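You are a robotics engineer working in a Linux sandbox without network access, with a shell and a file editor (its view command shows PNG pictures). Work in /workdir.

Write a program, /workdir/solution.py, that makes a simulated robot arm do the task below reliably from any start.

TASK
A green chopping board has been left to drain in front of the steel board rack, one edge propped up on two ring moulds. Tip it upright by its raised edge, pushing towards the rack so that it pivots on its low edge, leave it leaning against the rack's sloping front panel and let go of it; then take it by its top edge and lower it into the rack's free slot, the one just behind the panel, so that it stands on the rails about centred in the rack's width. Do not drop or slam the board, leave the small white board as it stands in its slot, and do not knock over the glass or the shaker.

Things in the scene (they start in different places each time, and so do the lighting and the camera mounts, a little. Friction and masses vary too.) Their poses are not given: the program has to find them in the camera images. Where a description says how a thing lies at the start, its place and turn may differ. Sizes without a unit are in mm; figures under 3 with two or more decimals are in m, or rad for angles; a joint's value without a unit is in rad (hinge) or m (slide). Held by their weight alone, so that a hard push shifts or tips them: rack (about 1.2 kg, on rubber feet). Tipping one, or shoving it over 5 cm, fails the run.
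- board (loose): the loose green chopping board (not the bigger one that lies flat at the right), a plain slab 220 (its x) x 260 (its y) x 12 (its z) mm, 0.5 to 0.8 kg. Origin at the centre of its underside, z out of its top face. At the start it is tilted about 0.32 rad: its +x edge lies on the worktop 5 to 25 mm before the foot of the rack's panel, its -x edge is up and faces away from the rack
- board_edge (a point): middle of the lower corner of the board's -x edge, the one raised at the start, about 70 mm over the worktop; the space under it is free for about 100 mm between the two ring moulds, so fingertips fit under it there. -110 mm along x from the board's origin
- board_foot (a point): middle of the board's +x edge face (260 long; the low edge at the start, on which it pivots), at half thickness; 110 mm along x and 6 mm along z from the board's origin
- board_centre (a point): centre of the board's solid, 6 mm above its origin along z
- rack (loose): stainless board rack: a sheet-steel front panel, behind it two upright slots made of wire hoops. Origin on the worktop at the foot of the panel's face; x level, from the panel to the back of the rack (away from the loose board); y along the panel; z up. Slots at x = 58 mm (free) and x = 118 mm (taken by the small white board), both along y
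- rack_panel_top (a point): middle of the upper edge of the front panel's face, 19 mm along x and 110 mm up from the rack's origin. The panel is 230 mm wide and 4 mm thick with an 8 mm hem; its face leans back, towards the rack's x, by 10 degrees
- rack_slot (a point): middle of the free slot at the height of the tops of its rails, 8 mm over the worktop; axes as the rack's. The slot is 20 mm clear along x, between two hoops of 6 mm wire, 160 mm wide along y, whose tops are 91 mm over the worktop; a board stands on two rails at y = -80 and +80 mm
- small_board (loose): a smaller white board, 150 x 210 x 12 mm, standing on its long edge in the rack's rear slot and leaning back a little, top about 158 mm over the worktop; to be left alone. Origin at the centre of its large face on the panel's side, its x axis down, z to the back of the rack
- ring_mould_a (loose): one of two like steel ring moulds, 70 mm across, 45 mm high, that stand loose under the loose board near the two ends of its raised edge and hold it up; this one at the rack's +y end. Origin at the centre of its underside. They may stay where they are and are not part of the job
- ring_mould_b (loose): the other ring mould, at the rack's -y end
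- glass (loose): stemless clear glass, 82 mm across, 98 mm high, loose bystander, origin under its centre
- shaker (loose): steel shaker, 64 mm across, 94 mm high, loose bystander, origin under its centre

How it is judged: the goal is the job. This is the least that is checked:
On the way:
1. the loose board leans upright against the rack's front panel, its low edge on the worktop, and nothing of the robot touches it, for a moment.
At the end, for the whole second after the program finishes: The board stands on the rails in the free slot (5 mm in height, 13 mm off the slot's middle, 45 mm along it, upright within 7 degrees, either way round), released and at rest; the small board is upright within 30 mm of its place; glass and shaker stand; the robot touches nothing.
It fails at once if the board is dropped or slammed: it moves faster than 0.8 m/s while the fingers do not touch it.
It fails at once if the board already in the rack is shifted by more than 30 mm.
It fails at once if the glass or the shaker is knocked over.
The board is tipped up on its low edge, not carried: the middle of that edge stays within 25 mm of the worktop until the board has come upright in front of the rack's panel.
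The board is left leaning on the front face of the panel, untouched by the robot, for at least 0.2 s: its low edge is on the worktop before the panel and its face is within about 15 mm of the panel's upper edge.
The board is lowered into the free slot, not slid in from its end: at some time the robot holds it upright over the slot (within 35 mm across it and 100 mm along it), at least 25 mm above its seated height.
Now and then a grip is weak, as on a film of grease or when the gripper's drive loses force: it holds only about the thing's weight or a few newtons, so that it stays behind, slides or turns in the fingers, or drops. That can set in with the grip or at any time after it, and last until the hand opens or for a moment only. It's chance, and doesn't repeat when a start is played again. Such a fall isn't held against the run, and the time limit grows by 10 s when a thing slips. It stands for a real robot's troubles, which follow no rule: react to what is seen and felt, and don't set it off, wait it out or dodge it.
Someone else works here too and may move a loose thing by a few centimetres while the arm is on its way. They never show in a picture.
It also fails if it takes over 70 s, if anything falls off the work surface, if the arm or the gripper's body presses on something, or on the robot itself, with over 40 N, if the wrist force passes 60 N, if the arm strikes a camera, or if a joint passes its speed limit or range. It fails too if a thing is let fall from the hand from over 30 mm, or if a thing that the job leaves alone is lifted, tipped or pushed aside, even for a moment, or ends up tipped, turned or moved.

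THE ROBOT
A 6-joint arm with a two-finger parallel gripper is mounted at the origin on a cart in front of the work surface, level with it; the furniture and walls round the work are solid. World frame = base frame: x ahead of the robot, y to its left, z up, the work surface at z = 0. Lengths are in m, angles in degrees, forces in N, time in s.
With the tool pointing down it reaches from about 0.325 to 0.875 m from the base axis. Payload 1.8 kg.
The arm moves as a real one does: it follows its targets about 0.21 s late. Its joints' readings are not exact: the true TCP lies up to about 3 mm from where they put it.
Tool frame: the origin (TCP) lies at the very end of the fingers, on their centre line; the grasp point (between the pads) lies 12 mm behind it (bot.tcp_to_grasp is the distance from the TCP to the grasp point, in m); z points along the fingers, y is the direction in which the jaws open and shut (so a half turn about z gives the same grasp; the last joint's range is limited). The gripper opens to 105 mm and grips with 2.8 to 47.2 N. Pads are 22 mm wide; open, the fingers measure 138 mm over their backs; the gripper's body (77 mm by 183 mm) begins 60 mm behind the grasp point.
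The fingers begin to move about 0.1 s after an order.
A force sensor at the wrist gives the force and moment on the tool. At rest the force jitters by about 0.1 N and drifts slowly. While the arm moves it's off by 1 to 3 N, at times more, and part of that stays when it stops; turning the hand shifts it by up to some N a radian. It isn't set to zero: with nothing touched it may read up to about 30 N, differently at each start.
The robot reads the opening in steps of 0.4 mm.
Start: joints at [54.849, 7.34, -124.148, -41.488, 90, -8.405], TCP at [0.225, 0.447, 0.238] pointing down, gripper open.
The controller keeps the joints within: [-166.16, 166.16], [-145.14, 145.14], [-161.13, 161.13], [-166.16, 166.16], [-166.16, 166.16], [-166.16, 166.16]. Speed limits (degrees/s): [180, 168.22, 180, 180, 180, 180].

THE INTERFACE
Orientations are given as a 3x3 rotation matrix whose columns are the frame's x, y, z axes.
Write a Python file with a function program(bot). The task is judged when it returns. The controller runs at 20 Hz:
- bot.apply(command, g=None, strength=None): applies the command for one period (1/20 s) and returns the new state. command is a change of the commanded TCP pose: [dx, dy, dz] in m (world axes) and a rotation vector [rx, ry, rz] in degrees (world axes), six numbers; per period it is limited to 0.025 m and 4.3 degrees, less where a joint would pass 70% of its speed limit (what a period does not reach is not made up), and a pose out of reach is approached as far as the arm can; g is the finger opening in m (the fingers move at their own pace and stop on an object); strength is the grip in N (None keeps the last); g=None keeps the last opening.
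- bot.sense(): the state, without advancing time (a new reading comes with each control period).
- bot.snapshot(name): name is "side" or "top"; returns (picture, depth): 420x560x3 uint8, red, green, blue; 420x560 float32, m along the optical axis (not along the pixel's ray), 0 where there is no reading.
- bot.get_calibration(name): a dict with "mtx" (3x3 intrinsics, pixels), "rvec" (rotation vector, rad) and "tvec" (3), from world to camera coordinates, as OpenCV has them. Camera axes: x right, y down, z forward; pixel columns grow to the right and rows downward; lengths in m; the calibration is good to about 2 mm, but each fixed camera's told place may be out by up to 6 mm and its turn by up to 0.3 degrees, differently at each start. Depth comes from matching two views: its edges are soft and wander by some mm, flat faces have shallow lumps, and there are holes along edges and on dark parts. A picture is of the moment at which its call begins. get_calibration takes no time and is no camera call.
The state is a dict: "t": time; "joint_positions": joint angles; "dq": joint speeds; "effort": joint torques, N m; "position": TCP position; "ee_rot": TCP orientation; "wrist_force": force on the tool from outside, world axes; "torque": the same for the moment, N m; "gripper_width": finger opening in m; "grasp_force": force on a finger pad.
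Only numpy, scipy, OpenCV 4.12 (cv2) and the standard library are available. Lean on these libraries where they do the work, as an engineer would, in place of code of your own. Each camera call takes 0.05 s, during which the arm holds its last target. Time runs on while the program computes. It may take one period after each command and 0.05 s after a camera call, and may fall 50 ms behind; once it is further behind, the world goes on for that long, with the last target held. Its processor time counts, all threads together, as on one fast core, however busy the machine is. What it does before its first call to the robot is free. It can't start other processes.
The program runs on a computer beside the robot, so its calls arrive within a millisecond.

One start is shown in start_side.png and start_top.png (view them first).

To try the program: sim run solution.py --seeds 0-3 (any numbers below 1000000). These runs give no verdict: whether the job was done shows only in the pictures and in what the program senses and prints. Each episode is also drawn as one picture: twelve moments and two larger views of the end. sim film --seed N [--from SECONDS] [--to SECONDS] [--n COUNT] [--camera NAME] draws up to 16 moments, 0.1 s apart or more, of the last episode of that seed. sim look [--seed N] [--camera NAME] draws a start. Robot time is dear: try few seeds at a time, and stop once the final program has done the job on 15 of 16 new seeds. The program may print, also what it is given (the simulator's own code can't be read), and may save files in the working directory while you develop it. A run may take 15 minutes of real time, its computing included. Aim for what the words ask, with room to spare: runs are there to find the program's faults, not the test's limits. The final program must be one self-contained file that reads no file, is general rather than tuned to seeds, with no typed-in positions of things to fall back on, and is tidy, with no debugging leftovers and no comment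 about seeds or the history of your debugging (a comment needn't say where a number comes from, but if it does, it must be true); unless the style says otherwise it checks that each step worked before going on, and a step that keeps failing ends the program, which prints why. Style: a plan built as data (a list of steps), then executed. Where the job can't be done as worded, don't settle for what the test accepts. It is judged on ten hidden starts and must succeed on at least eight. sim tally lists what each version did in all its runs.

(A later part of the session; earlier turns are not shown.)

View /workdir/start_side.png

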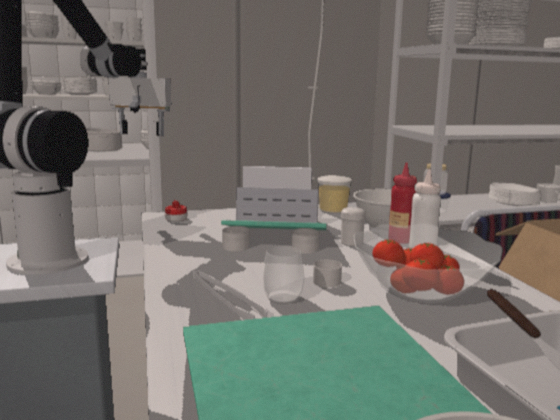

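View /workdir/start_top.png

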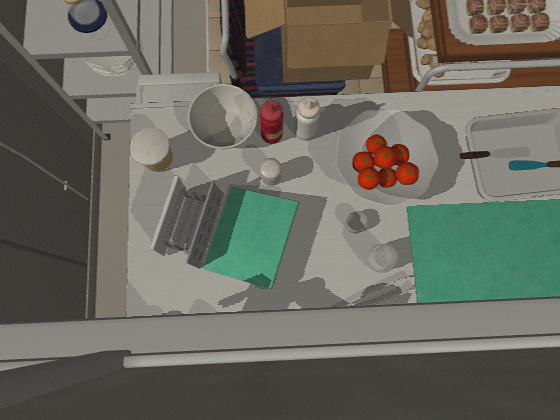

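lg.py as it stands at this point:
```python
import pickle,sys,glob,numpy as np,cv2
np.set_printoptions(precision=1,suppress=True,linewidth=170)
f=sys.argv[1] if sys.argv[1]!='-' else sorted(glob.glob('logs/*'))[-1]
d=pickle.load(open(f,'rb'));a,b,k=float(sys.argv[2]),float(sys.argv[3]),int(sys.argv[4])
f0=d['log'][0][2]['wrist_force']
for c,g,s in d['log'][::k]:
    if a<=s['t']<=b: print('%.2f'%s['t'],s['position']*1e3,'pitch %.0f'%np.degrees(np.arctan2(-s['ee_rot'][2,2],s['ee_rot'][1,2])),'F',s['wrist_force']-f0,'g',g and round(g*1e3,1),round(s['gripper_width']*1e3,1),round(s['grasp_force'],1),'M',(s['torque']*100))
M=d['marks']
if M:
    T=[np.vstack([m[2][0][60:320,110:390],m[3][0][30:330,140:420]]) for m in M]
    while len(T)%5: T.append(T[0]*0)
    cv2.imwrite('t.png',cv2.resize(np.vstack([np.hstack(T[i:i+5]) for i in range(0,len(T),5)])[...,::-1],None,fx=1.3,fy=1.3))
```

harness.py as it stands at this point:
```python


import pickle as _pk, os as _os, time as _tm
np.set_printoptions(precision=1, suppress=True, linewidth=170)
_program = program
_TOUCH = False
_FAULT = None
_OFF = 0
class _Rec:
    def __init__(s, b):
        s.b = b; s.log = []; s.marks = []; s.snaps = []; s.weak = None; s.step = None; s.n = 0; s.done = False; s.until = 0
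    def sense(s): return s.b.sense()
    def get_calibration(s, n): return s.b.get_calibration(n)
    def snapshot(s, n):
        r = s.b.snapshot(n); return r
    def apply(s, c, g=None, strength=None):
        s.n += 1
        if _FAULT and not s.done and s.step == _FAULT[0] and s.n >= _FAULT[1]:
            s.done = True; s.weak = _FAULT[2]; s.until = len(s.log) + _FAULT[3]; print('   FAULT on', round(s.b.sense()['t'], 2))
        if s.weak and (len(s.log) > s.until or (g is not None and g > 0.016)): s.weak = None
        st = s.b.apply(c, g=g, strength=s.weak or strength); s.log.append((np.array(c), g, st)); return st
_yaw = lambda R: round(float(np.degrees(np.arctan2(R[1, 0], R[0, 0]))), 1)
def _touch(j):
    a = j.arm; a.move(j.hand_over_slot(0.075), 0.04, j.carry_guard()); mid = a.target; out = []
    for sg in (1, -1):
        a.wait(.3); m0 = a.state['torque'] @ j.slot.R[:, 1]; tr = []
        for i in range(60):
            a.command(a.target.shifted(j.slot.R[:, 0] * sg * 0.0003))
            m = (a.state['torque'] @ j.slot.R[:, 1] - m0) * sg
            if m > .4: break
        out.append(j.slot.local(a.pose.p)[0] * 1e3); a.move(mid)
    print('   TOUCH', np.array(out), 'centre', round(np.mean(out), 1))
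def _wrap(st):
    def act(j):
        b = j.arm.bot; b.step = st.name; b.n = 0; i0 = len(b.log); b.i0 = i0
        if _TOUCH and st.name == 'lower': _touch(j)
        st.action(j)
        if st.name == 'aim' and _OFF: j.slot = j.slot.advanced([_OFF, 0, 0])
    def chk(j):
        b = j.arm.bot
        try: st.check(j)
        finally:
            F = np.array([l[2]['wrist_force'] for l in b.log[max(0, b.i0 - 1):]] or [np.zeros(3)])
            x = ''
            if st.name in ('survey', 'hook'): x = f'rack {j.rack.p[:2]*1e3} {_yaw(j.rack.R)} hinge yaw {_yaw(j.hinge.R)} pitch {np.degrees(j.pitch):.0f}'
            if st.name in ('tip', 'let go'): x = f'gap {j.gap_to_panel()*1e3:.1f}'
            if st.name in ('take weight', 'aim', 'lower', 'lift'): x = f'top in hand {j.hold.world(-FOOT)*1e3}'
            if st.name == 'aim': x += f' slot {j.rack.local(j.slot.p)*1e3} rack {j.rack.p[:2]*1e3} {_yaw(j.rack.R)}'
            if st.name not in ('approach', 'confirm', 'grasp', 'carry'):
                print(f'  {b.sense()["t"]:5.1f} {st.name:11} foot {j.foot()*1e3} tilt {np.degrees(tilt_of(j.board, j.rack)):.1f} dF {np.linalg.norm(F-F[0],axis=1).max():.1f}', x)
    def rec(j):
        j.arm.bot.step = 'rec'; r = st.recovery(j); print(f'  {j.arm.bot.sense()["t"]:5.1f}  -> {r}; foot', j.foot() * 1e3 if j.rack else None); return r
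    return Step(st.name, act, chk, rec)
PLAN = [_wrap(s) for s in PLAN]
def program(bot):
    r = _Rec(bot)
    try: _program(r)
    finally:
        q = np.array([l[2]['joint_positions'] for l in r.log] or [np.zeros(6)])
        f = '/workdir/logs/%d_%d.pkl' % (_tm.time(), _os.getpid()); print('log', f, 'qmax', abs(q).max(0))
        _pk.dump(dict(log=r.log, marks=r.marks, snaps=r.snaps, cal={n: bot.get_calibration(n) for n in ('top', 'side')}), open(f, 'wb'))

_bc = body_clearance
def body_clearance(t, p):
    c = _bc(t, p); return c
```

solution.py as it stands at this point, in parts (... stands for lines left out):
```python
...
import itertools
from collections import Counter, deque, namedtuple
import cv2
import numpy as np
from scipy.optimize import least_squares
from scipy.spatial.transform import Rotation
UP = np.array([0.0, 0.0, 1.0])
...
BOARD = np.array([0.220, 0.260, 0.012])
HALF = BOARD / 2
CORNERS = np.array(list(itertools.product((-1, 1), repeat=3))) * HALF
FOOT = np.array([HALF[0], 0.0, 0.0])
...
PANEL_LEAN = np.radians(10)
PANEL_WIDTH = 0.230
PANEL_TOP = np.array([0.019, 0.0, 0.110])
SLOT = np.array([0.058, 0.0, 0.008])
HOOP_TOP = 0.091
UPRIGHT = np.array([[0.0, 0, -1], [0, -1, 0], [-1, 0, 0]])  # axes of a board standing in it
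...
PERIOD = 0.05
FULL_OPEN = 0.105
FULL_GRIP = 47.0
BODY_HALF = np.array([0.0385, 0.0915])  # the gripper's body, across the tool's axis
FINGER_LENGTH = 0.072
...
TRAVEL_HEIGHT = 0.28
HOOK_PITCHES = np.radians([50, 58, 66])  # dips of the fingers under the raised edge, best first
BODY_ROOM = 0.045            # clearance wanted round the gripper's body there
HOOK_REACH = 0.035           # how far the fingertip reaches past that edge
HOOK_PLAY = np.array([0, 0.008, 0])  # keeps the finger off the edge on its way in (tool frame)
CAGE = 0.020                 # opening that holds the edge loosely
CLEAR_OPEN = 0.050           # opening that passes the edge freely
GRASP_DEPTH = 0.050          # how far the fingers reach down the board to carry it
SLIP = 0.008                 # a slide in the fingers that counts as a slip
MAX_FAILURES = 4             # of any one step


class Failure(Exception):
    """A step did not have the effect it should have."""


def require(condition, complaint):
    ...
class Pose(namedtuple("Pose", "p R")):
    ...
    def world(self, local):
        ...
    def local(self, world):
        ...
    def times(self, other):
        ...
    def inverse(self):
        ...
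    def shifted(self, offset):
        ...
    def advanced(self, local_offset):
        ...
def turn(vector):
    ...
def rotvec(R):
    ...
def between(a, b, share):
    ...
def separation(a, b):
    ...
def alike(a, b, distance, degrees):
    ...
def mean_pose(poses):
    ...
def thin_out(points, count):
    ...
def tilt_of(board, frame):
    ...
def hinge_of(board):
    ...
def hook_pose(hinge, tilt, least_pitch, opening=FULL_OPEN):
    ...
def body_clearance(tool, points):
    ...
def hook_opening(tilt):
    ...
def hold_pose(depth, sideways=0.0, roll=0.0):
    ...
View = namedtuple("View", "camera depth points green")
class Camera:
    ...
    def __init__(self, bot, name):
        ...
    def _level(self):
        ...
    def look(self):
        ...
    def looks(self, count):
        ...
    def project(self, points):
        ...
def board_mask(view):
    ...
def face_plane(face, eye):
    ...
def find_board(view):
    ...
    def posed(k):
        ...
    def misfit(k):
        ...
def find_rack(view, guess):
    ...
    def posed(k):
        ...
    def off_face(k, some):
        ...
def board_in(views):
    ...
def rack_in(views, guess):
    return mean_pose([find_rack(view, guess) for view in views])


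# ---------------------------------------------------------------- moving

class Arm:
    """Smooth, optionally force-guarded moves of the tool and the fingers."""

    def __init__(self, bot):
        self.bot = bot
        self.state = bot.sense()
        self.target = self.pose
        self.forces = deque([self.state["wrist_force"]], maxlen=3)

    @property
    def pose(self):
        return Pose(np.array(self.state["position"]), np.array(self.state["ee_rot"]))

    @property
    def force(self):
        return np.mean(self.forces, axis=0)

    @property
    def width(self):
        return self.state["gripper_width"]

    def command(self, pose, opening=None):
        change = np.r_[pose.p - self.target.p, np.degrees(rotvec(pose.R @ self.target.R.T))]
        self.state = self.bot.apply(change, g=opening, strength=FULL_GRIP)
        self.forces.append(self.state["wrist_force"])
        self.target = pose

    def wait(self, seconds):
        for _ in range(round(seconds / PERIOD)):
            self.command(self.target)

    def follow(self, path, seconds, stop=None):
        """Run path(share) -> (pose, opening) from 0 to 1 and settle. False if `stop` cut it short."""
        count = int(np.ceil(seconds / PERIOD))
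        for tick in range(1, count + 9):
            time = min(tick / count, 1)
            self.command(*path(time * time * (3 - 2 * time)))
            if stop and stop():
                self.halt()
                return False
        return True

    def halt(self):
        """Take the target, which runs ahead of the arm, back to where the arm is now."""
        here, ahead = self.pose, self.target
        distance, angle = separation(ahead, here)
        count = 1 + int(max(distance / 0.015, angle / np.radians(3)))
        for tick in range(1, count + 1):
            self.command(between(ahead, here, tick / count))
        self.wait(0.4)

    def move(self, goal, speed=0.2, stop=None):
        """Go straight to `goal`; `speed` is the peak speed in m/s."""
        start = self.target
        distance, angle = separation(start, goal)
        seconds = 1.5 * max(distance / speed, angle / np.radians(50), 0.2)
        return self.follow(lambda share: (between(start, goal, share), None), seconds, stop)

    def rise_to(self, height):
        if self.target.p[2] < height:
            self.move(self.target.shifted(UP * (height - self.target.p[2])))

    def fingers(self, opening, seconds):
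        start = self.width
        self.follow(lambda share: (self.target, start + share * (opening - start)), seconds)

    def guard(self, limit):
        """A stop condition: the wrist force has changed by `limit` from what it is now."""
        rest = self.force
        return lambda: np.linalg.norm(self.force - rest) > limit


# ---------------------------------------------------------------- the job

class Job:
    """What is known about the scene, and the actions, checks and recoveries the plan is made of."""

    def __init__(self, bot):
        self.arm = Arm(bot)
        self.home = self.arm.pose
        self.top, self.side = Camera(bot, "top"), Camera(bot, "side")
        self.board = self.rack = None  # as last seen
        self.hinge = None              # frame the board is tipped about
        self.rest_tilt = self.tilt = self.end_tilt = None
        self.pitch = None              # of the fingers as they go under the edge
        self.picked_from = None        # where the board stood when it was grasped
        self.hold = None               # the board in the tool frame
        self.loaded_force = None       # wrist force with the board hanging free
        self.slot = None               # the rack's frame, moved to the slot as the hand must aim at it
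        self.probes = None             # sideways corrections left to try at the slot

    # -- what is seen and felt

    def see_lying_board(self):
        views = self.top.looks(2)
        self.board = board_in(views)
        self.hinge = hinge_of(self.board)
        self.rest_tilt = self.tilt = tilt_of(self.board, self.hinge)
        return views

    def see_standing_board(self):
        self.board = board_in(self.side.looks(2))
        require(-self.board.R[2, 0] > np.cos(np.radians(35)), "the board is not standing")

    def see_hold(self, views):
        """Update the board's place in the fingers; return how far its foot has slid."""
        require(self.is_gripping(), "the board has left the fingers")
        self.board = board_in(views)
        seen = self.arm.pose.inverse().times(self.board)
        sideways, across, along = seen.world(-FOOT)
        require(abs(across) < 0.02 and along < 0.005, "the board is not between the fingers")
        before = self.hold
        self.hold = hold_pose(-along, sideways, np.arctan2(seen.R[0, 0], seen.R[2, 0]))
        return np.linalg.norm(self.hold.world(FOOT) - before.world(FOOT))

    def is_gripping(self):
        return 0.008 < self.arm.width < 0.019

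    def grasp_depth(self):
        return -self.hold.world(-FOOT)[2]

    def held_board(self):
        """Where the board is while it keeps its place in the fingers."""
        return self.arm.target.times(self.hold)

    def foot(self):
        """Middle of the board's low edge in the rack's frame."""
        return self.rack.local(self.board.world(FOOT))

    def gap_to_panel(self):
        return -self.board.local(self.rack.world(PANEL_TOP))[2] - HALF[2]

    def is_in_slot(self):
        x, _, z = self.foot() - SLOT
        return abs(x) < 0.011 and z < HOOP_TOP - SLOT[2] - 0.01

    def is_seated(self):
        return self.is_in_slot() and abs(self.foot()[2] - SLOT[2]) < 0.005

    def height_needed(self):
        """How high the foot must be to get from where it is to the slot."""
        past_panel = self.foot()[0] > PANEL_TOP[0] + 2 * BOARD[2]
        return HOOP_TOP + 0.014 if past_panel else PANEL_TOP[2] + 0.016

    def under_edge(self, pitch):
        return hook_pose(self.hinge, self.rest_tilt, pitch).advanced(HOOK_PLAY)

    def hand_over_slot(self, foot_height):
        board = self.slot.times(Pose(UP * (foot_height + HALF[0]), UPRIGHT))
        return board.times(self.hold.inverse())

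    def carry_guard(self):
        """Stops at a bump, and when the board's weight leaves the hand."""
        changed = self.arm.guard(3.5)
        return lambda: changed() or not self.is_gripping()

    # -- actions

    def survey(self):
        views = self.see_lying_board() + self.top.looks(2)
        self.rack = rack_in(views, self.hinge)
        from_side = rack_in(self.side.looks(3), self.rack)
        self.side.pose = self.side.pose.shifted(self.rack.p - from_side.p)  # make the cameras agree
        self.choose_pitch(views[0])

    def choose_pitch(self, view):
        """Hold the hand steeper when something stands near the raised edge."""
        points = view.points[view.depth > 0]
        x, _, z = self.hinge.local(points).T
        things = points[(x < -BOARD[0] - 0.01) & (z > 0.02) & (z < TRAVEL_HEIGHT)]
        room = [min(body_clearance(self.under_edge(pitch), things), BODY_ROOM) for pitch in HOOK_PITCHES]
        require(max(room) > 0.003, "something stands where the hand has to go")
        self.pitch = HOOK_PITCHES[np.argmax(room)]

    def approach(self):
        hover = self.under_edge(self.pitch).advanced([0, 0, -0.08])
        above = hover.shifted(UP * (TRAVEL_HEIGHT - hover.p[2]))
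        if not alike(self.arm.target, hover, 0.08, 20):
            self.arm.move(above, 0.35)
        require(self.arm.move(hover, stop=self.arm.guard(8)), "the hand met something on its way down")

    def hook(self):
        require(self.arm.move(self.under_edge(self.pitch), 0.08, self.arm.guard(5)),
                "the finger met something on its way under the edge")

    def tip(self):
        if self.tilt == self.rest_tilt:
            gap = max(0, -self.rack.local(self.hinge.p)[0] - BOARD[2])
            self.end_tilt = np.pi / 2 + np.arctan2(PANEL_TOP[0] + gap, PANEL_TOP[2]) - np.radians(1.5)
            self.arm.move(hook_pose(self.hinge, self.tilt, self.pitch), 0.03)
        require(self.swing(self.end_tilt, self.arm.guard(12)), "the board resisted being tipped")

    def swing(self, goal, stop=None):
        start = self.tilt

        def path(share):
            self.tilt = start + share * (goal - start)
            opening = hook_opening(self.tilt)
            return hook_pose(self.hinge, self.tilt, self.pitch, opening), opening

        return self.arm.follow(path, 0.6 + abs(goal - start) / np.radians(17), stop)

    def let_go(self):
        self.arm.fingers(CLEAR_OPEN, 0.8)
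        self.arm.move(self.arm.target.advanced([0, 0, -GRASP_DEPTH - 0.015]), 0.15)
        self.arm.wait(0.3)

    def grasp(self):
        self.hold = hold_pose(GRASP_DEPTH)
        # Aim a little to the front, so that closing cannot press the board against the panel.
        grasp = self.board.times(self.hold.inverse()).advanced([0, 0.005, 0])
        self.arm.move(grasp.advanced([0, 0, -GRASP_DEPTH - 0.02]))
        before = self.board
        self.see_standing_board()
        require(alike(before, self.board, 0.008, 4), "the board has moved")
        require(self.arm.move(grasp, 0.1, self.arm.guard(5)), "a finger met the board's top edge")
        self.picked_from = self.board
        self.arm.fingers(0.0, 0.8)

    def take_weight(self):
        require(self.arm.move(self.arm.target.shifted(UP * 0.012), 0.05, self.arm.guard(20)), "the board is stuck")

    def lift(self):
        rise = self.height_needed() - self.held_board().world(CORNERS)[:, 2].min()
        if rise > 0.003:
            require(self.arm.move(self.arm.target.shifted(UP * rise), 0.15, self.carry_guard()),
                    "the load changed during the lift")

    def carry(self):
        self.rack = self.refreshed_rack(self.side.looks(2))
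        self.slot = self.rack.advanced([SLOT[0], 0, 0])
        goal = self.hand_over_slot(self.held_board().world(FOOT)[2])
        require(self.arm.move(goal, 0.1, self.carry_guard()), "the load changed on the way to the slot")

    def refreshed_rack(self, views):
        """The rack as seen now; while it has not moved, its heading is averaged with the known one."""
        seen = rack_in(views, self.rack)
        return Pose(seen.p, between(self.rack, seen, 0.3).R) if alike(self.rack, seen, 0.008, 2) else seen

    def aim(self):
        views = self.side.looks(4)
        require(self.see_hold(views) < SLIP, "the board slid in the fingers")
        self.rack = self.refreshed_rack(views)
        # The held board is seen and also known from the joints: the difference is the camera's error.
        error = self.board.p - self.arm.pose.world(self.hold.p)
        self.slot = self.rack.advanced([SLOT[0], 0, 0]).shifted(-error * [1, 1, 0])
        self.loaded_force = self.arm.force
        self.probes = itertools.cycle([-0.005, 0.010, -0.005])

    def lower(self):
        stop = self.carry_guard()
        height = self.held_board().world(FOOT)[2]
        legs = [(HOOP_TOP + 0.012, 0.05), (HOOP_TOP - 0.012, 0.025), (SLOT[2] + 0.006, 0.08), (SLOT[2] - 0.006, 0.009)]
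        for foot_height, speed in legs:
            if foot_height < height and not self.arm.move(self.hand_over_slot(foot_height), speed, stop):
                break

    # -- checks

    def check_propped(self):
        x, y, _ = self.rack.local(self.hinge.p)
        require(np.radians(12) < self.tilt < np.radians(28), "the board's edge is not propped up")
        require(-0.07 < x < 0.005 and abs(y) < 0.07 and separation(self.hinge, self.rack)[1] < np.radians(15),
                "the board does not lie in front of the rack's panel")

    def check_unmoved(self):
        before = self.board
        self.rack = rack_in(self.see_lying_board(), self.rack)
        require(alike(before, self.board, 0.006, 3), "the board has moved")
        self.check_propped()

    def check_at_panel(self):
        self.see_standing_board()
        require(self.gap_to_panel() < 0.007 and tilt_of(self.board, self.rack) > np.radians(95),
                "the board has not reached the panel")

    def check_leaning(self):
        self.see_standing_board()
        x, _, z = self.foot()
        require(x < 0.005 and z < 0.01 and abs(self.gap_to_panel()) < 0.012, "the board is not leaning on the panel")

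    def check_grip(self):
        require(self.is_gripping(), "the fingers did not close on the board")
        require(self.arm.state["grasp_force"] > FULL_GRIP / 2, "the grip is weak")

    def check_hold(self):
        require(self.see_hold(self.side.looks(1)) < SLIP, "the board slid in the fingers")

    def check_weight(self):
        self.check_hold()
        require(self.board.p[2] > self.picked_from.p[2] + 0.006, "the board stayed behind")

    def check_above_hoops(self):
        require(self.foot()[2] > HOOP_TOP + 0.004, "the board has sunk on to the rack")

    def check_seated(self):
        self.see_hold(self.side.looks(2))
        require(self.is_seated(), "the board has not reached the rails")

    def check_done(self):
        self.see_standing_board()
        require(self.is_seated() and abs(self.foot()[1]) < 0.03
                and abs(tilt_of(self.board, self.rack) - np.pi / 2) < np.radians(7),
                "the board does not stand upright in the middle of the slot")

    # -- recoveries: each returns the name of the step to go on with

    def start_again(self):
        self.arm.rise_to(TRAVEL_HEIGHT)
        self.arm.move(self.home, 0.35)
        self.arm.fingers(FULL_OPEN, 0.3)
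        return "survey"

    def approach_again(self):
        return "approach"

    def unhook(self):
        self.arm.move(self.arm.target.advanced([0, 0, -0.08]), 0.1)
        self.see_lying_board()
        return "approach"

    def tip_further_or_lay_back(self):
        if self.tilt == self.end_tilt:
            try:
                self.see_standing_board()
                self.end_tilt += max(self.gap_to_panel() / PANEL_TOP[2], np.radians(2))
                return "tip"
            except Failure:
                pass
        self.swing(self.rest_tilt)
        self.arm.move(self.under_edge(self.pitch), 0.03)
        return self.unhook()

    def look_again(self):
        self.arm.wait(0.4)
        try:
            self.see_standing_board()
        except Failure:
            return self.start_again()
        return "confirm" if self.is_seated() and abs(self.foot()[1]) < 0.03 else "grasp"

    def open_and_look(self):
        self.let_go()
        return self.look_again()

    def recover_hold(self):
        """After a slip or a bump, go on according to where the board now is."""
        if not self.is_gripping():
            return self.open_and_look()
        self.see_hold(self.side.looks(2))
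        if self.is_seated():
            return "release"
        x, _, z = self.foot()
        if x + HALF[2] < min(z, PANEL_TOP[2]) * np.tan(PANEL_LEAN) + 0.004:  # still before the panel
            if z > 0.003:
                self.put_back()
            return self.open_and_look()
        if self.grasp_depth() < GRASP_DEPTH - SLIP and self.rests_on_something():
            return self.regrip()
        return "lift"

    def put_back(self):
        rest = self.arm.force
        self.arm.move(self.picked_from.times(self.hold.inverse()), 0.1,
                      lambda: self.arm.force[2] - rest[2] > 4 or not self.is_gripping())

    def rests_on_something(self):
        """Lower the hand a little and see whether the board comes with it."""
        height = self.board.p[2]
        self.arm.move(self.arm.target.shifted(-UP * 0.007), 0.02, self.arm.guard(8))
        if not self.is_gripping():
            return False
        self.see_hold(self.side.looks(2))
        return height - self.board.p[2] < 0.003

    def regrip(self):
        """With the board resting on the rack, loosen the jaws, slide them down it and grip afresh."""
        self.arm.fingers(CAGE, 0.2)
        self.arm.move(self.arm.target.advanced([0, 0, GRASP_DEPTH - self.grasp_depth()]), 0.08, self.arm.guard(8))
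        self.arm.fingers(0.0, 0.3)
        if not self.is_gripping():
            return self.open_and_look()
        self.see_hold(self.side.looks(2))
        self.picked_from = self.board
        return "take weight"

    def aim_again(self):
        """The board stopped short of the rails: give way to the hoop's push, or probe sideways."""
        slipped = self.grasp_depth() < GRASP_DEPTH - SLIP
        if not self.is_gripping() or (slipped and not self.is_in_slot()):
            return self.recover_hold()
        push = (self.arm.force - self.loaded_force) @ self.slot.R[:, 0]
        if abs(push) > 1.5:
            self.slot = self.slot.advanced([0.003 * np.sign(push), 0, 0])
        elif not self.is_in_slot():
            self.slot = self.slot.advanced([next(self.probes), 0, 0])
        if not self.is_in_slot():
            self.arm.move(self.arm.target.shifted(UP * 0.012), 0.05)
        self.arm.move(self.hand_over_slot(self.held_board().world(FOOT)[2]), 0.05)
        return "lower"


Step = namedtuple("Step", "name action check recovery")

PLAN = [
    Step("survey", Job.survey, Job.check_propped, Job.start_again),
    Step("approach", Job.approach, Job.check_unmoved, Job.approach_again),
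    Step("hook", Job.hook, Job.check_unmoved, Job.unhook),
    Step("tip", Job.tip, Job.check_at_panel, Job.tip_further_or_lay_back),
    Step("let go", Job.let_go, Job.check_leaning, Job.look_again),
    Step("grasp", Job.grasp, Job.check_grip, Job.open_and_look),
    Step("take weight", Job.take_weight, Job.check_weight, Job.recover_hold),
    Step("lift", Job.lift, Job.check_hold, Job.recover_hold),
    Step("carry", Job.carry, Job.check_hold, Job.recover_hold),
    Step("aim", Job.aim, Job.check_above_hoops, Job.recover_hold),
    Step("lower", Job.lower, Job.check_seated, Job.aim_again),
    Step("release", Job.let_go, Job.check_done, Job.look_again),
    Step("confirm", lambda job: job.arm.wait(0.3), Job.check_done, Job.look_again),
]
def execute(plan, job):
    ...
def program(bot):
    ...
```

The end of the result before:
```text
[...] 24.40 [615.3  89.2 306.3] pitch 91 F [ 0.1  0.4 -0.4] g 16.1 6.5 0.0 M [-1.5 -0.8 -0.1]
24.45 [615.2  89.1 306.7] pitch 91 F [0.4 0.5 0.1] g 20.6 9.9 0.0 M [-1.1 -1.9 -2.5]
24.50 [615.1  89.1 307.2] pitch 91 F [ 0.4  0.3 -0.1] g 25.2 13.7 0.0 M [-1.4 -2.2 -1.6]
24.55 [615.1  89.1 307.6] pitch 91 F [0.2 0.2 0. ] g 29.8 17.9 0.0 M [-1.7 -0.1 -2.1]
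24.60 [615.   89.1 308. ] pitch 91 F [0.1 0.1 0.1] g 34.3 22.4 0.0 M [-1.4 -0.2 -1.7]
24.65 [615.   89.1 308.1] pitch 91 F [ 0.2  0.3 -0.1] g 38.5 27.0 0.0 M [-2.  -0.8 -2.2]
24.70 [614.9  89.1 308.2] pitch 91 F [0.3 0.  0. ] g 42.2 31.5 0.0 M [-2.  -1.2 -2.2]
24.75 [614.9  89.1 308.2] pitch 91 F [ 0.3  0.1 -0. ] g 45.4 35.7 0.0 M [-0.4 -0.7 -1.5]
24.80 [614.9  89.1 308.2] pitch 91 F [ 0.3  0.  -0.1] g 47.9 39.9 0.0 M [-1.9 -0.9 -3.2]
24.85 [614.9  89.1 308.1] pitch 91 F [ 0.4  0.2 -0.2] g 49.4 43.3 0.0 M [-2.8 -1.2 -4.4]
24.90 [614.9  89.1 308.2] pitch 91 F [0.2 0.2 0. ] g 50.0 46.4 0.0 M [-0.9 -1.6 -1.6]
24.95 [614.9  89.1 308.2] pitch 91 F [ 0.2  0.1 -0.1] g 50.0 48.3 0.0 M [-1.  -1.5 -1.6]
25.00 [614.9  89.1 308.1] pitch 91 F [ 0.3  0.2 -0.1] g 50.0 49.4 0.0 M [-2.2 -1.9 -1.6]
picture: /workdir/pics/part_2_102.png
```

```bash
cd /workdir; python3 - <<'E'
s=open('solution.py').read()
def r(a,b):
    global s
    assert a in s,a
    s=s.replace(a,b)
r("MAX_FAILURES = 4             # of any one step","OFF_CENTRE = 0.020           # how far along the slot the board may end up\nMAX_FAILURES = 5             # of any one step")
r('''        return np.linalg.norm(self.hold.world(FOOT) - before.world(FOOT))
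''','''        # The board is known to lie midway between the jaws: any difference is the camera's error.
        correction = (self.arm.pose.world(self.hold.p) - self.board.p) * [1, 1, 0]
        self.side.pose = self.side.pose.shifted(correction)
        self.rack, self.board = self.rack.shifted(correction), self.board.shifted(correction)
        return np.linalg.norm(self.hold.world(FOOT) - before.world(FOOT))
''')
i=s.index("        require(self.see_hold(views) < SLIP");j=s.index("        self.loaded_force = self.arm.force")
s=s[:i]+'''        self.rack = self.refreshed_rack(views)
        require(self.see_hold(views) < SLIP, "the board slid in the fingers")
        self.slot = self.rack.advanced([SLOT[0], 0, 0])
'''+s[j:]
r("np.radians(1.5)","np.radians(2.5)")
r('''        # Aim a little to the front, so that closing cannot press the board against the panel.
        grasp = self.board.times(self.hold.inverse()).advanced([0, 0.005, 0])
''','''        grasp = self.board.times(self.hold.inverse())
        if self.is_before_panel():  # aim short, so that closing does not press the board on the panel
            grasp = grasp.advanced([0, 0.005, 0])
''')
r('''        self.picked_from = self.board
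        self.arm.fingers(0.0, 0.8)''','''        self.picked_from = self.held_board()
        self.arm.fingers(0.0, 0.8)''')
r('''        self.picked_from = self.board
        return "take weight"''','''        return "take weight"''')
r("shifted(UP * 0.012), 0.05, self.arm.guard(20))","shifted(UP * 0.014), 0.05, self.arm.guard(20))")
i=s.index("    def check_weight");j=s.index("    def check_above_hoops");s=s[:i]+s[j:]
r("Job.check_weight","Job.check_hold")
r('''    def is_in_slot(self):''','''    def is_before_panel(self):
        x, _, z = self.foot()
        return x + HALF[2] < min(z, PANEL_TOP[2]) * np.tan(PANEL_LEAN) + 0.005

    def is_in_slot(self):''')
r('''    def height_needed''','''    def is_done(self):
        upright = abs(tilt_of(self.board, self.rack) - np.pi / 2) < np.radians(7)
        return self.is_seated() and upright and abs(self.foot()[1]) < OFF_CENTRE

    def height_needed''')
i=s.index("        require(self.is_seated() and abs(self.foot()[1]) < 0.03");j=s.index("    # -- recoveries")
s=s[:i]+'        require(self.is_done(), "the board does not stand upright in the middle of the slot")\n\n'+s[j:]
r("if self.is_seated() and abs(self.foot()[1]) < 0.03 else","if self.is_done() else")
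r('''        x, _, z = self.foot()
        if x + HALF[2] < min(z, PANEL_TOP[2]) * np.tan(PANEL_LEAN) + 0.004:  # still before the panel
            if z > 0.003:
                self.put_back()
            return self.open_and_look()
''','''        if self.is_before_panel():
            return self.put_back()
''')
i=s.index("    def put_back");j=s.index("    def rests_on")
s=s[:i]+'''    def put_back(self):
        """Lean the board on the panel again, where it was taken from, to grasp it anew."""
        if self.foot()[2] > 0.003:
            self.arm.move(self.picked_from.times(self.hold.inverse()), 0.1, self.arm.guard(5))
        if self.is_gripping():
            self.see_hold(self.side.looks(1))
            if self.foot()[2] > 0.012:  # too high to let go of
                return self.regrip() if self.rests_on_something() else "lift"
        return self.open_and_look()

'''+s[j:]
r('''"""With the board resting on the rack, loosen''','''"""With the board's weight off the hand, loosen''')
open('solution.py','w').write(s)
h=open('harness.py').read()
h=h.replace("    r = _Rec(bot)\n","    r = _Rec(bot); p0 = [bot.snapshot(n)[0] for n in ('top', 'side')]\n")
h=h.replace("        q = np.array([l[2]","        r.snaps = p0 + [bot.snapshot(n)[0] for n in ('top', 'side')]\n        q = np.array([l[2]")
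open('harness.py','w').write(h)
E
cat > ba.py <<'E'
import pickle,sys,glob,numpy as np,cv2
R=[]
for f in sorted(glob.glob('logs/*'))[-int(sys.argv[1]):]:
    a,b,c,d=pickle.load(open(f,'rb'))['snaps'];g=lambda x:cv2.cvtColor(x,cv2.COLOR_RGB2GRAY)
    an=lambda x,y:np.dstack([g(x),g(x),g(y)])
    R.append(cv2.resize(np.hstack([an(a,c)[110:310,120:420],an(b,d)[130:330,160:420]]),None,fx=1.7,fy=1.7,interpolation=cv2.INTER_CUBIC))
if len(R)%2:R.append(R[0]*0)
cv2.imwrite('t.png',np.vstack([np.hstack(R[i:i+2]) for i in range(0,len(R),2)]))
E
./mk "_FAULT=('carry',11,2.8,999)" d1.py; ./mk "_FAULT=('lift',14,2.8,1)" d2.py; ./mk "_FAULT=('lower',3,4.5,999)" d3.py; ./mk "_FAULT=('carry',10,5,6)" d4.py
sim run d1.py --seeds 200 & sim run d2.py --seeds 201 & sim run d3.py --seeds 202 & sim run d4.py --seeds 203 & wait; python3 ba.py 4
```

View /workdir/t.png

```text
seed 202: ran (33.36 s, 0.06 s of it while the program computed)
  peaks (forces smoothed over 0.04 s; joint_speed as a share of its limit): {'wrist_N': 7.75, 'joint_speed': 0.33}
  printed:
        0.6 survey      foot [-9.8  0.8  6.2] tilt 17.8 dF 0.0 rack [544.3 137.3] 81.0 hinge yaw 82.3 pitch 50
        7.2 hook        foot [-10.4   1.2   6. ] tilt 17.9 dF 1.3 rack [544.7 137.6] 81.5 hinge yaw 82.3 pitch 50
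       13.9 tip         foot [-9.   2.   0.1] tilt 100.1 dF 4.3 gap 2.3
       16.6 let go      foot [-8.4  2.6  0.5] tilt 100.0 dF 1.7 gap 2.0
       20.9 take weight foot [-10.4   3.1  12.2] tilt 99.0 dF 7.9 top in hand [  0.2   0.  -47.6]
       22.6 lift        foot [-10.    2.1 127.1] tilt 98.9 dF 1.4 top in hand [  0.2   0.  -47.4]
       24.0 aim         foot [ 57.9  -2.1 129.4] tilt 89.2 dF 0.0 top in hand [ -0.4   0.  -47.1] slot [58.  0.  0.] rack [543.7 136. ] 81.0
       FAULT on 24.11
       28.9 lower       foot [53.9 -4.1  6.7] tilt 91.4 dF 12.3 top in hand [  0.1   0.  -35.8]
       31.6 release     foot [58.2 -4.3  7.3] tilt 90.0 dF 6.4 
    The board stands in the slot.
    log /workdir/logs/1799222507_1776.pkl qmax [ 54.8  36.3 138.   58.7 128.2  30.6]
seed 202 drawn, picture: /workdir/pics/film_47_202.png
1 run
seed 203: ran (41.55 s)
  peaks (forces smoothed over 0.04 s; joint_speed as a share of its limit): {'wrist_N': 8.89, 'joint_speed': 0.3}
  printed:
        0.6 survey      foot [-11.3  15.2   6.3] tilt 18.0 dF 0.0 rack [596.5 130.9] 69.0 hinge yaw 69.1 pitch 58
        7.3 hook        foot [-11.4  14.8   6.9] tilt 17.8 dF 1.6 rack [595.8 130.6] 68.6 hinge yaw 69.2 pitch 58
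       13.9 tip         foot [-5.6 14.4  0.6] tilt 99.9 dF 3.6 gap -0.7
       16.6 let go      foot [-5.5 14.5  0.7] tilt 100.0 dF 1.6 gap -0.9
    Step 'grasp' failed: the grip is weak. Recovering.
       23.1  -> grasp; foot [-6.2 14.5  0.7]
       27.5 take weight foot [-6.2 15.5 13.3] tilt 100.1 dF 8.1 top in hand [  0.9   0.  -49. ]
       29.1 lift        foot [ -5.2  14.5 126.5] tilt 99.9 dF 1.5 top in hand [  0.6   0.  -48.2]
       FAULT on 29.65
       30.4 aim         foot [ 59.    1.2 128.2] tilt 89.6 dF 0.0 top in hand [  0.3   0.  -48.6] slot [58. -0.  0.] rack [594.4 125. ] 69.0
       37.1 lower       foot [58.8 -1.4  7.2] tilt 89.9 dF 13.8 top in hand [  0.2   0.  -47.8]
       39.8 release     foot [58.8 -0.6  7.7] tilt 90.0 dF 10.5 
    The board stands in the slot.
    log /workdir/logs/1799222522_1769.pkl qmax [ 54.8  41.8 139.7  84.3 122.   33.7]
seed 203 drawn, picture: /workdir/pics/film_45_203.png
1 run
seed 201: ran (46.25 s, 0.05 s of it while the program computed)
  peaks (forces smoothed over 0.04 s; joint_speed as a share of its limit): {'wrist_N': 9.79, 'joint_speed': 0.31}
  printed:
        0.6 survey      foot [-11.3   3.1   4.2] tilt 18.5 dF 0.0 rack [602.3 169.3] 78.8 hinge yaw 78.5 pitch 50
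        7.2 hook        foot [-12.3   4.    5. ] tilt 18.4 dF 1.1 rack [603.1 169.8] 78.9 hinge yaw 78.5 pitch 50
       13.8 tip         foot [-6.9  2.   0.5] tilt 100.2 dF 4.6 gap 0.2
       16.4 let go      foot [-6.3  2.2  0.4] tilt 99.9 dF 1.4 gap 0.2
       20.9 take weight foot [-8.5  3.9 13.8] tilt 99.5 dF 6.6 top in hand [  0.5   0.  -49.4]
       FAULT on 21.5
       22.4 lift        foot [-12.2   3.6 100.2] tilt 99.6 dF 3.4 top in hand [  0.3   0.  -22.4]
    Step 'lift' failed: the board slid in the fingers. Recovering.
       27.6  -> grasp; foot [-7.1  1.3  0.6]
       32.0 take weight foot [-11.5   2.4  14.2] tilt 99.5 dF 8.3 top in hand [  0.8   0.  -49.1]
       33.6 lift        foot [-10.6   1.1 126.3] tilt 99.3 dF 1.6 top in hand [  0.6   0.  -48.5]
       35.0 aim         foot [ 59.7  -1.8 129.2] tilt 89.2 dF 0.0 top in hand [  0.4   0.  -48.9] slot [58. -0.  0.] rack [601.2 166.5] 78.6
       41.8 lower       foot [58.5 -1.1  7.5] tilt 90.0 dF 10.8 top in hand [  0.6   0.  -48.9]
       44.5 release     foot [58.8 -1.7  7.7] tilt 90.4 dF 5.5 
    The board stands in the slot.
    log /workdir/logs/1799222531_1771.pkl qmax [ 54.9  40.9 136.1  66.5 129.6  27.4]
seed 200: ran (42.8 s)
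  peaks (forces smoothed over 0.04 s; joint_speed as a share of its limit): {'wrist_N': 14.21, 'joint_speed': 0.34}
  printed:
        0.6 survey      foot [-10.4  -0.7   5.5] tilt 18.0 dF 0.0 rack [610.5  63.9] 66.9 hinge yaw 67.1 pitch 50
        7.5 hook        foot [-10.6   0.2   5.3] tilt 18.2 dF 1.5 rack [611.2  63.6] 67.1 hinge yaw 67.1 pitch 50
       14.1 tip         foot [-7.1  1.2  0.6] tilt 99.8 dF 3.6 gap 1.1
       16.8 let go      foot [-6.6  1.2  0.6] tilt 99.9 dF 1.6 gap 0.3
       21.2 take weight foot [-12.    2.3  13.5] tilt 99.8 dF 8.0 top in hand [  0.2   0.  -48.3]
       22.8 lift        foot [-10.6   1.3 127.1] tilt 99.6 dF 1.7 top in hand [  0.3   0.  -48.5]
       FAULT on 23.4
    Step 'carry' failed: the load changed on the way to the slot. Recovering.
       30.9  -> survey; foot [-10.3   0.4 127.1]
    Step 'survey' failed: the side camera sees only part of the panel. Recovering.
       33.4  -> survey; foot [-32.1  -2.5  38.4]
    Step 'survey' failed: the side camera sees only part of the panel. Recovering.
       36.0  -> survey; foot [-32.2  -2.2  38.6]
    Step 'survey' failed: the side camera sees only part of the panel. Recovering.
       38.5  -> survey; foot [-32.6  -2.1  38.7]
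    Step 'survey' failed: the side camera sees only part of the panel. Recovering.
       41.0  -> survey; foot [-32.5  -2.2  38.4]
    Stopped: step 'survey' keeps failing: the side camera sees only part of the panel.
    log /workdir/logs/1799222537_1766.pkl qmax [ 54.9  41.  141.2  70.1 129.7  27.9]
seed 201 drawn, picture: /workdir/pics/film_46_201.png
1 run
seed 200 drawn, picture: /workdir/pics/film_44_200.png
1 run
```

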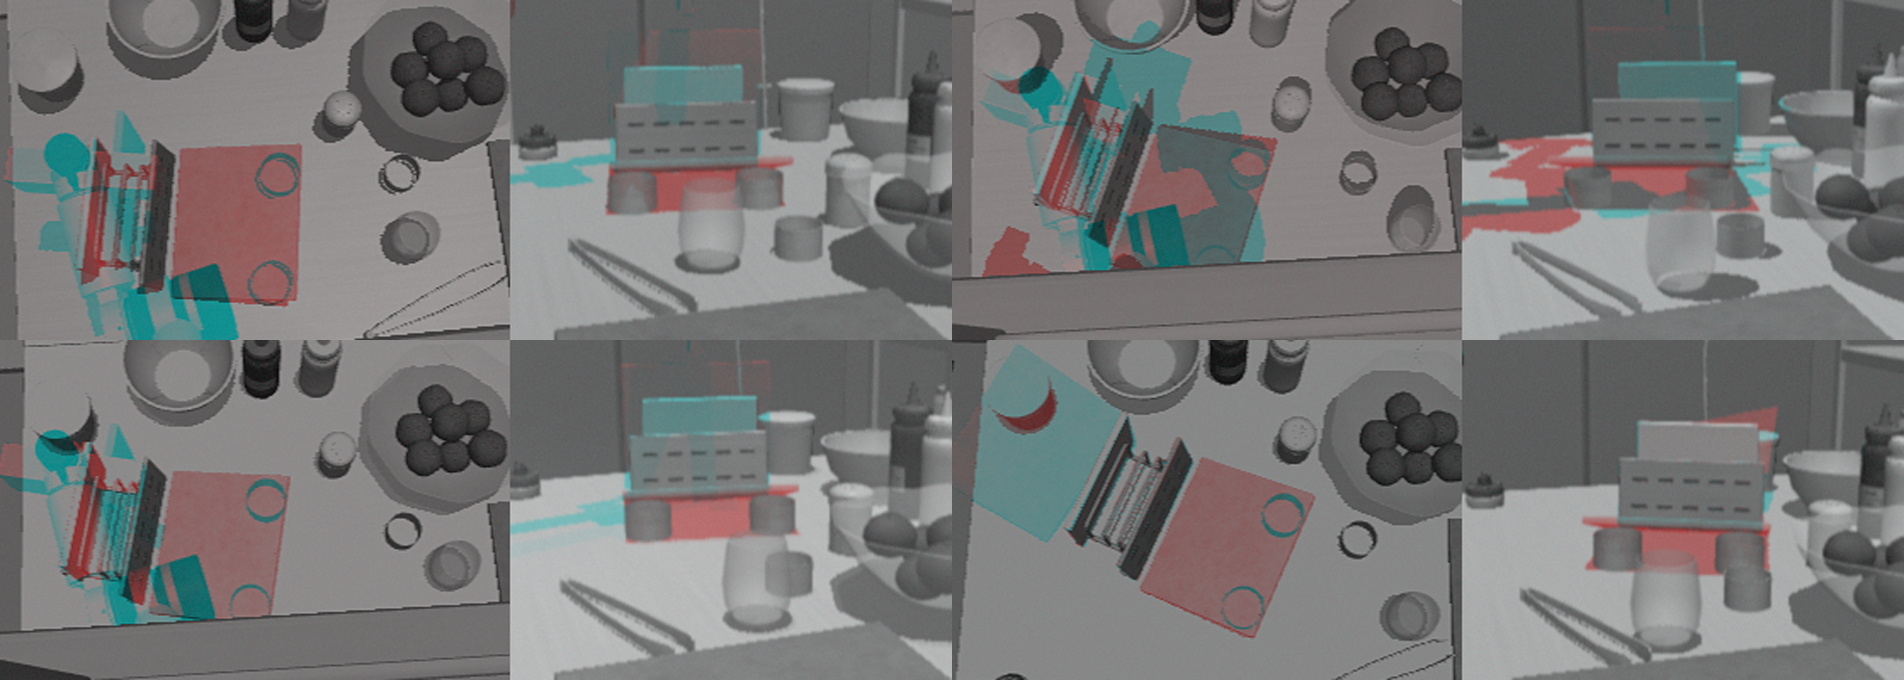

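```bash
cd /workdir; python3 lg.py logs/*1766.pkl 23.2 26 1 | cut -c1-100; sim film --seed 200 --from 23.3 --to 26.6 --n 12 --camera side
```

```text
23.20 [616.8  85.3 296.2] pitch 98 F [-1.2 -1.  -8.8] g None 11.8 46.9 M [  1.2  33.  -20.7]
23.25 [618.8  88.1 297.7] pitch 97 F [ 0.  -0.2 -7.7] g None 11.8 46.9 M [  2.   12.5 -13.6]
23.30 [621.2  91.3 299.7] pitch 97 F [ 0.1 -0.1 -7.1] g None 11.8 46.9 M [ -2.4  10.7 -13.1]
23.35 [623.6  94.9 301.5] pitch 96 F [ 1.2 -0.1 -7.2] g None 11.8 46.9 M [ -0.5  13.2 -15.1]
23.40 [625.7  98.6 303.4] pitch 95 F [ 0.2  0.4 -6.2] g None 11.8 46.9 M [ -2.7  19.2 -13.3]
23.45 [628.2 102.4 305.7] pitch 94 F [ 0.1  0.6 -4.4] g None 12.2 2.8 M [ -3.   11.8 -13.9]
23.50 [630.4 105.8 307.7] pitch 93 F [-0.5  0.7 -3.6] g None 12.2 2.8 M [-17.8  18.5 -16.5]
23.55 [632.3 108.8 309.5] pitch 92 F [ 0.2  0.4 -3.2] g None 12.2 2.8 M [-13.9  15.6 -15.5]
23.60 [633.6 111.3 309.9] pitch 91 F [1.1 0.8 3.9] g None 8.0 2.6 M [ -5.2  -6.4 -17.1]
23.65 [634.9 112.9 310.1] pitch 91 F [-1.   1.1  7. ] g None 3.0 3.7 M [  3.5  35.4 -16.4]
23.70 [635.7 114.  310. ] pitch 91 F [-2.2  2.3 10.9] g None 2.7 5.7 M [ 24.5  66.5 -13.8]
23.75 [635.7 114.  310. ] pitch 91 F [-2.7  1.7 10.4] g None 2.7 5.5 M [ 18.   70.5 -15.5]
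23.80 [635.7 114.  310. ] pitch 91 F [-2.8  1.8 10.4] g None 2.7 5.5 M [ 16.1  73.  -15.5]
23.85 [635.7 113.7 310. ] pitch 91 F [-3.7  1.8 10.9] g None 2.7 5.8 M [ 23.9  85.5 -14.4]
23.90 [635.7 113.4 310. ] pitch 91 F [-4.   2.2 11.8] g None 2.7 6.2 M [ 30.7  97.3 -15.6]
23.95 [635.8 113.1 310.1] pitch 91 F [-4.2  2.5 12.3] g None 2.7 6.4 M [ 35.2 103.1 -15.5]
24.00 [635.8 113.  310.1] pitch 91 F [-4.4  2.5 12.7] g None 2.7 6.6 M [ 35.8 106.2 -15. ]
24.05 [635.8 112.9 310.1] pitch 91 F [-4.5  2.8 12.8] g None 2.7 6.7 M [ 36.4 108.3 -15.7]
24.10 [635.8 112.8 310.1] pitch 91 F [-4.7  2.8 12.9] g 3.2 2.7 6.8 M [ 38.9 109.6 -15.4]
24.15 [635.8 112.7 310.1] pitch 91 F [-4.6  2.8 13.2] g 4.7 2.7 6.9 M [ 36.8 110.9 -14.2]
24.20 [635.8 112.7 310.1] pitch 91 F [-4.6  2.6 12.9] g 7.0 3.0 6.4 M [ 37.9 107.9 -15.3]
24.25 [635.8 112.7 310.1] pitch 91 F [-4.1  2.5 11.7] g 10.1 4.2 5.6 M [ 35.8  99.5 -13. ]
24.30 [635.7 112.6 310. ] pitch 91 F [-3.9  2.4  9.5] g 13.6 6.1 4.9 M [ 36.7  89.4 -13. ]
24.35 [635.7 112.6 309.9] pitch 91 F [-3.5  2.4  8.4] g 17.6 8.4 4.3 M [ 35.2  83.4 -12.8]
24.40 [635.7 112.6 309.8] pitch 91 F [-3.1  2.5  6.9] g 21.9 11.8 3.5 M [ 32.3  78.3 -12.5]
24.45 [635.7 112.5 309.8] pitch 91 F [-2.8  2.3  5.4] g 26.3 15.2 2.8 M [ 29.7  70.2 -13. ]
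24.50 [635.6 112.5 309.6] pitch 91 F [-1.2  1.4  2.4] g 30.7 19.4 1.2 M [  8.8  39.6 -11.4]
24.55 [635.3 112.1 309.4] pitch 91 F [-0.1  0.8  4.8] g 35.0 23.6 2.6 M [  9.   20.7 -12.3]
24.60 [635.1 111.9 309.2] pitch 91 F [0.7 1.1 5.5] g 39.0 28.1 3.0 M [  9.1   0.9 -16.9]
24.65 [634.9 111.8 309. ] pitch 91 F [1.4 1.  4.5] g 42.6 32.3 2.5 M [  5.5  -5.2 -16.5]
24.70 [634.7 111.8 308.8] pitch 91 F [1.9 0.2 3.8] g 45.6 36.5 2.1 M [ -1.  -16.8 -17.8]
24.75 [634.6 111.5 308.7] pitch 91 F [1.8 0.3 1.9] g 48.0 40.3 1.1 M [-11.1 -14.3 -19.7]
24.80 [634.2 111.4 308.6] pitch 91 F [0.9 0.6 0.7] g 49.5 43.7 0.5 M [ -8.9   4.2 -15.9]
24.85 [633.8 111.4 308.5] pitch 91 F [-0.  -0.1 -0.4] g 50.0 46.4 0.0 M [-18.2  19.7 -15.4]
24.90 [633.6 111.3 308.8] pitch 91 F [-0.2 -0.  -0.5] g 50.0 48.3 0.0 M [-17.8  18.2 -14. ]
24.95 [633.6 111.2 309.1] pitch 91 F [-0.2 -0.2 -0.4] g 50.0 49.4 0.0 M [-18.6  20.  -13.9]
25.00 [633.5 111.2 309.4] pitch 91 F [ 0.  -0.1 -0.2] g 50.0 49.8 0.0 M [-16.1  19.  -13.7]
25.05 [633.5 111.2 309.6] pitch 91 F [ 0.1  0.1 -0.6] g 50.0 49.8 0.0 M [-18.   20.2 -14.3]
25.10 [633.8 111.2 310.2] pitch 91 F [ 0.2  0.3 -0.1] g 50.0 50.2 0.0 M [-18.   17.5 -14.8]
25.15 [634.  111.2 310.6] pitch 91 F [ 0.2  0.  -0.2] g 50.0 50.2 0.0 M [-17.5  17.7 -14.4]
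25.20 [634.1 111.2 310.8] pitch 91 F [ 0.  -0.1 -0.4] g 50.0 50.2 0.0 M [-18.1  18.1 -14. ]
25.25 [634.1 111.2 310.8] pitch 91 F [ 0.1 -0.1 -0.4] g 50.0 50.2 0.0 M [-17.8  17.4 -14. ]
25.30 [634.1 111.2 310.8] pitch 91 F [ 0.1 -0.1 -0.4] g None 50.2 0.0 M [-17.6  18.4 -14.5]
25.35 [634.1 111.2 310.8] pitch 91 F [-0.  -0.2 -0.3] g None 50.2 0.0 M [-17.6  18.5 -14.5]
25.40 [633.9 111.1 310.8] pitch 91 F [-0.3 -0.1 -0.8] g None 50.2 0.0 M [-15.2  20.4 -13.9]
25.45 [633.7 111.  311.4] pitch 91 F [-0.3  0.1 -1. ] g None 50.2 0.0 M [-15.4  17.6 -13.5]
25.50 [633.7 111.  313. ] pitch 91 F [ 0.1 -0.2 -1. ] g None 50.2 0.0 M [-17.6  18.8 -14.3]
25.55 [633.7 111.  315.8] pitch 91 F [-0.  -0.3 -1.4] g None 50.2 0.0 M [-18.9  18.4 -13.5]
25.60 [633.8 111.  319.7] pitch 91 F [ 0.   0.6 -0.8] g None 50.2 0.0 M [-17.8  18.5 -14.1]
25.65 [633.8 111.  324.8] pitch 91 F [ 0.4  1.  -0.8] g None 50.2 0.0 M [-16.8  18.9 -14.8]
25.70 [633.9 111.  330.7] pitch 91 F [-0.3  0.2 -1.5] g None 50.2 0.0 M [-17.4  18.5 -14.2]
25.75 [634.  111.  337.2] pitch 91 F [-0.9 -0.1 -0.7] g None 50.2 0.0 M [-17.3  17.5 -15.4]
25.80 [634.  111.  343.7] pitch 91 F [ 0.1  0.3 -0.6] g None 50.2 0.0 M [-18.1  20.1 -15.6]
25.85 [634.  111.  350.3] pitch 91 F [-0.4  0.6 -0.4] g None 50.2 0.0 M [-18.6  18.3 -14.1]
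25.90 [634.  111.  356.6] pitch 91 F [ 0.3  0.1 -0.7] g None 50.2 0.0 M [-18.5  19.1 -14.9]
25.95 [633.9 111.  362.3] pitch 91 F [0.  0.5 0.2] g None 50.2 0.0 M [-18.5  19.4 -15.7]
26.00 [633.9 111.  367.2] pitch 91 F [0.7 0.3 0. ] g None 50.2 0.0 M [-18.3  18.9 -13.3]
picture: /workdir/pics/part_3_200.png
```

```bash
cd /workdir; python3 - <<'E'
s=open('solution.py').read()
def r(a,b):
    global s
    assert a in s,a
    s=s.replace(a,b)
r("GRASP_DEPTH = 0.050          # how far the fingers reach down the board to carry it",
  "GRASP_DEPTH = 0.060          # deep, so a board that slides down on to the rack stays between the fingers")
r("def move(self, goal, speed=0.2, stop=None):","def move(self, goal, speed=0.2, stop=None, least_seconds=0.3):")
r("seconds = 1.5 * max(distance / speed, angle / np.radians(50), 0.2)","seconds = max(1.5 * distance / speed, 1.5 * angle / np.radians(50), least_seconds)")
r('''        require(self.arm.move(goal, 0.1, self.carry_guard()), "the load changed on the way to the slot")''',
'''        require(self.arm.move(goal, 0.05, self.carry_guard(), least_seconds=1.4),
                "the load changed on the way to the slot")''')
r('''        self.rest_tilt = self.tilt = tilt_of(self.board, self.hinge)
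''','''        self.rest_tilt = self.tilt = tilt_of(self.board, self.hinge)
        require(np.radians(12) < self.tilt < np.radians(28) and self.board.world(FOOT)[2] < 0.015,
                "the board does not lie on the worktop with one edge propped up")
''')
r('''        require(np.radians(12) < self.tilt < np.radians(28), "the board's edge is not propped up")
''','')
s=s.replace('check_propped','check_before_rack')
open('solution.py','w').write(s)
E
./mk "_FAULT=('carry',21,2.8,999)" d1.py; ./mk "_FAULT=('carry',18,2.8,999)" d2.py; ./mk "_FAULT=('carry',13,2.8,999)" d3.py; ./mk "_FAULT=('carry',24,2.8,999)" d4.py
(sim run d1.py --seeds 200 & sim run d2.py --seeds 203 & sim run d3.py --seeds 102 & sim run d4.py --seeds 5 & wait) | grep -vE "survey  |hook  |tip  |let go"
```

```text
seed 203: ran (39.3 s)
  peaks (forces smoothed over 0.04 s; joint_speed as a share of its limit): {'wrist_N': 13.68, 'joint_speed': 0.3}
  printed:
       21.2 take weight foot [-4.3 15.5 12.9] tilt 99.9 dF 9.1 top in hand [  0.7   0.  -58.7]
       22.9 lift        foot [ -4.9  15.3 125.4] tilt 99.7 dF 1.4 top in hand [  0.9   0.  -56.9]
       FAULT on 23.8
    Step 'carry' failed: the load changed on the way to the slot. Recovering.
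       27.6  -> grasp; foot [21.6 10.7  9.1]
       32.9 take weight foot [21.9 13.  21. ] tilt 100.0 dF 7.9 top in hand [  0.6   0.  -58.4]
    Step 'lift' failed: the load changed during the lift. Recovering.
       34.3  -> lift; foot [27.7  8.8 96.3]
    Step 'lift' failed: the load changed during the lift. Recovering.
       35.3  -> lift; foot [26.5 11.8 96.1]
    Step 'lift' failed: the load changed during the lift. Recovering.
       36.2  -> lift; foot [ 26.3  12.3 100.4]
    Step 'lift' failed: the load changed during the lift. Recovering.
       37.1  -> lift; foot [ 25.8  14.  103.6]
    Stopped: step 'lift' keeps failing: the load changed during the lift.
    log /workdir/logs/1799222650_1913.pkl qmax [ 54.8  41.8 139.7  84.3 122.   35.6]
seed 200: ran (39.75 s)
  peaks (forces smoothed over 0.04 s; joint_speed as a share of its limit): {'wrist_N': 14.19, 'joint_speed': 0.34}
  printed:
       21.4 take weight foot [-11.9   2.4  13.4] tilt 99.6 dF 8.3 top in hand [  0.1   0.  -58.2]
       23.1 lift        foot [-10.5   1.5 127.1] tilt 99.2 dF 1.9 top in hand [  0.2   0.  -58.3]
       FAULT on 24.15
    Step 'carry' failed: the load changed on the way to the slot. Recovering.
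       28.0  -> grasp; foot [13.3 -5.5  8.6]
       33.2 take weight foot [15.1 -4.4 21.3] tilt 105.5 dF 11.0 top in hand [  0.6   0.  -59.7]
    Step 'lift' failed: the load changed during the lift. Recovering.
       34.2  -> lift; foot [ 17.9 -10.9  46.8]
    Step 'lift' failed: the load changed during the lift. Recovering.
       35.3  -> lift; foot [14.6 -2.6 41.9]
    Step 'lift' failed: the load changed during the lift. Recovering.
       36.4  -> lift; foot [12.1  0.2 47.2]
    Step 'lift' failed: the load changed during the lift. Recovering.
       37.4  -> lift; foot [ 9.4  4.2 51.3]
    Stopped: step 'lift' keeps failing: the load changed during the lift.
    log /workdir/logs/1799222653_1921.pkl qmax [ 54.8  41.  141.2  70.1 129.7  33.4]
seed 203 drawn, picture: /workdir/pics/film_49_203.png
1 run
seed 102: ran (47.95 s, 0.05 s of it while the program computed)
  peaks (forces smoothed over 0.04 s; joint_speed as a share of its limit): {'wrist_N': 7.99, 'joint_speed': 0.31}; upsets: ['glass was moved 26 mm at 4.7 s']
  printed:
       21.4 take weight foot [-7.4 -0.4 13.3] tilt 99.1 dF 8.9 top in hand [ -1.7   0.  -59. ]
       22.9 lift        foot [ -8.1  -2.7 127. ] tilt 99.5 dF 1.4 top in hand [ -1.5   0.  -58.5]
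       FAULT on 23.65
    Step 'carry' failed: the load changed on the way to the slot. Recovering.
       27.4  -> grasp; foot [-11.4 -40.4   0.2]
       32.7 take weight foot [-14.4 -40.   14.5] tilt 102.2 dF 8.7 top in hand [  0.4   0.  -59.9]
       34.3 lift        foot [-14.4 -40.4 126.3] tilt 102.4 dF 1.8 top in hand [  0.1   0.  -58.8]
       36.8 aim         foot [ 59.1  -0.2 128.3] tilt 89.7 dF 0.0 top in hand [ -0.6   0.  -59.6] slot [58. -0.  0.] rack [592.6  37.2] 70.3
       43.4 lower       foot [62.6 -2.6  7.1] tilt 88.4 dF 14.3 top in hand [ -0.5   0.  -58.6]
       46.1 release     foot [62.  -3.4  7.6] tilt 89.0 dF 4.6 
    The board stands in the slot.
    log /workdir/logs/1799222660_1909.pkl qmax [ 54.8  40.2 138.9  70.2 113.8  22.8]
seed 200 drawn, picture: /workdir/pics/film_50_200.png
1 run
seed 5: ran (42.07 s, 0.07 s of it while the program computed)
  peaks (forces smoothed over 0.04 s; joint_speed as a share of its limit): {'wrist_N': 11.19, 'joint_speed': 0.27}
  printed:
       21.4 take weight foot [-13.4  -8.2  12. ] tilt 99.7 dF 9.5 top in hand [ -0.1   0.  -57.3]
       23.0 lift        foot [-12.5  -9.7 127.5] tilt 99.7 dF 1.5 top in hand [  0.2   0.  -57.6]
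       FAULT on 24.25
    Step 'carry' failed: the load changed on the way to the slot. Recovering.
       28.6  -> take weight; foot [48.7 -2.5 90.7]
       29.5 take weight foot [ 47.9  -1.7 101.5] tilt 91.6 dF 12.6 top in hand [  0.7   0.  -62.2]
       29.6 lift        foot [ 48.2  -2.3 103.2] tilt 91.5 dF 0.0 top in hand [  0.9   0.  -63.9]
       31.8 aim         foot [ 58.7   0.8 104.2] tilt 89.9 dF 0.0 top in hand [ -0.6   0.  -60. ] slot [58.  0.  0.] rack [585.3 209.1] 70.6
       37.5 lower       foot [59.1 -2.4  7.4] tilt 89.8 dF 11.5 top in hand [ -0.1   0.  -61.5]
       40.3 release     foot [59.  -2.4  6.9] tilt 89.7 dF 6.6 
    The board stands in the slot.
    log /workdir/logs/1799222663_1925.pkl qmax [ 54.8  47.1 140.   96.  130.   39. ]
seed 102 drawn, picture: /workdir/pics/film_48_102.png
1 run
seed 5 drawn, picture: /workdir/pics/film_51_5.png
1 run
```

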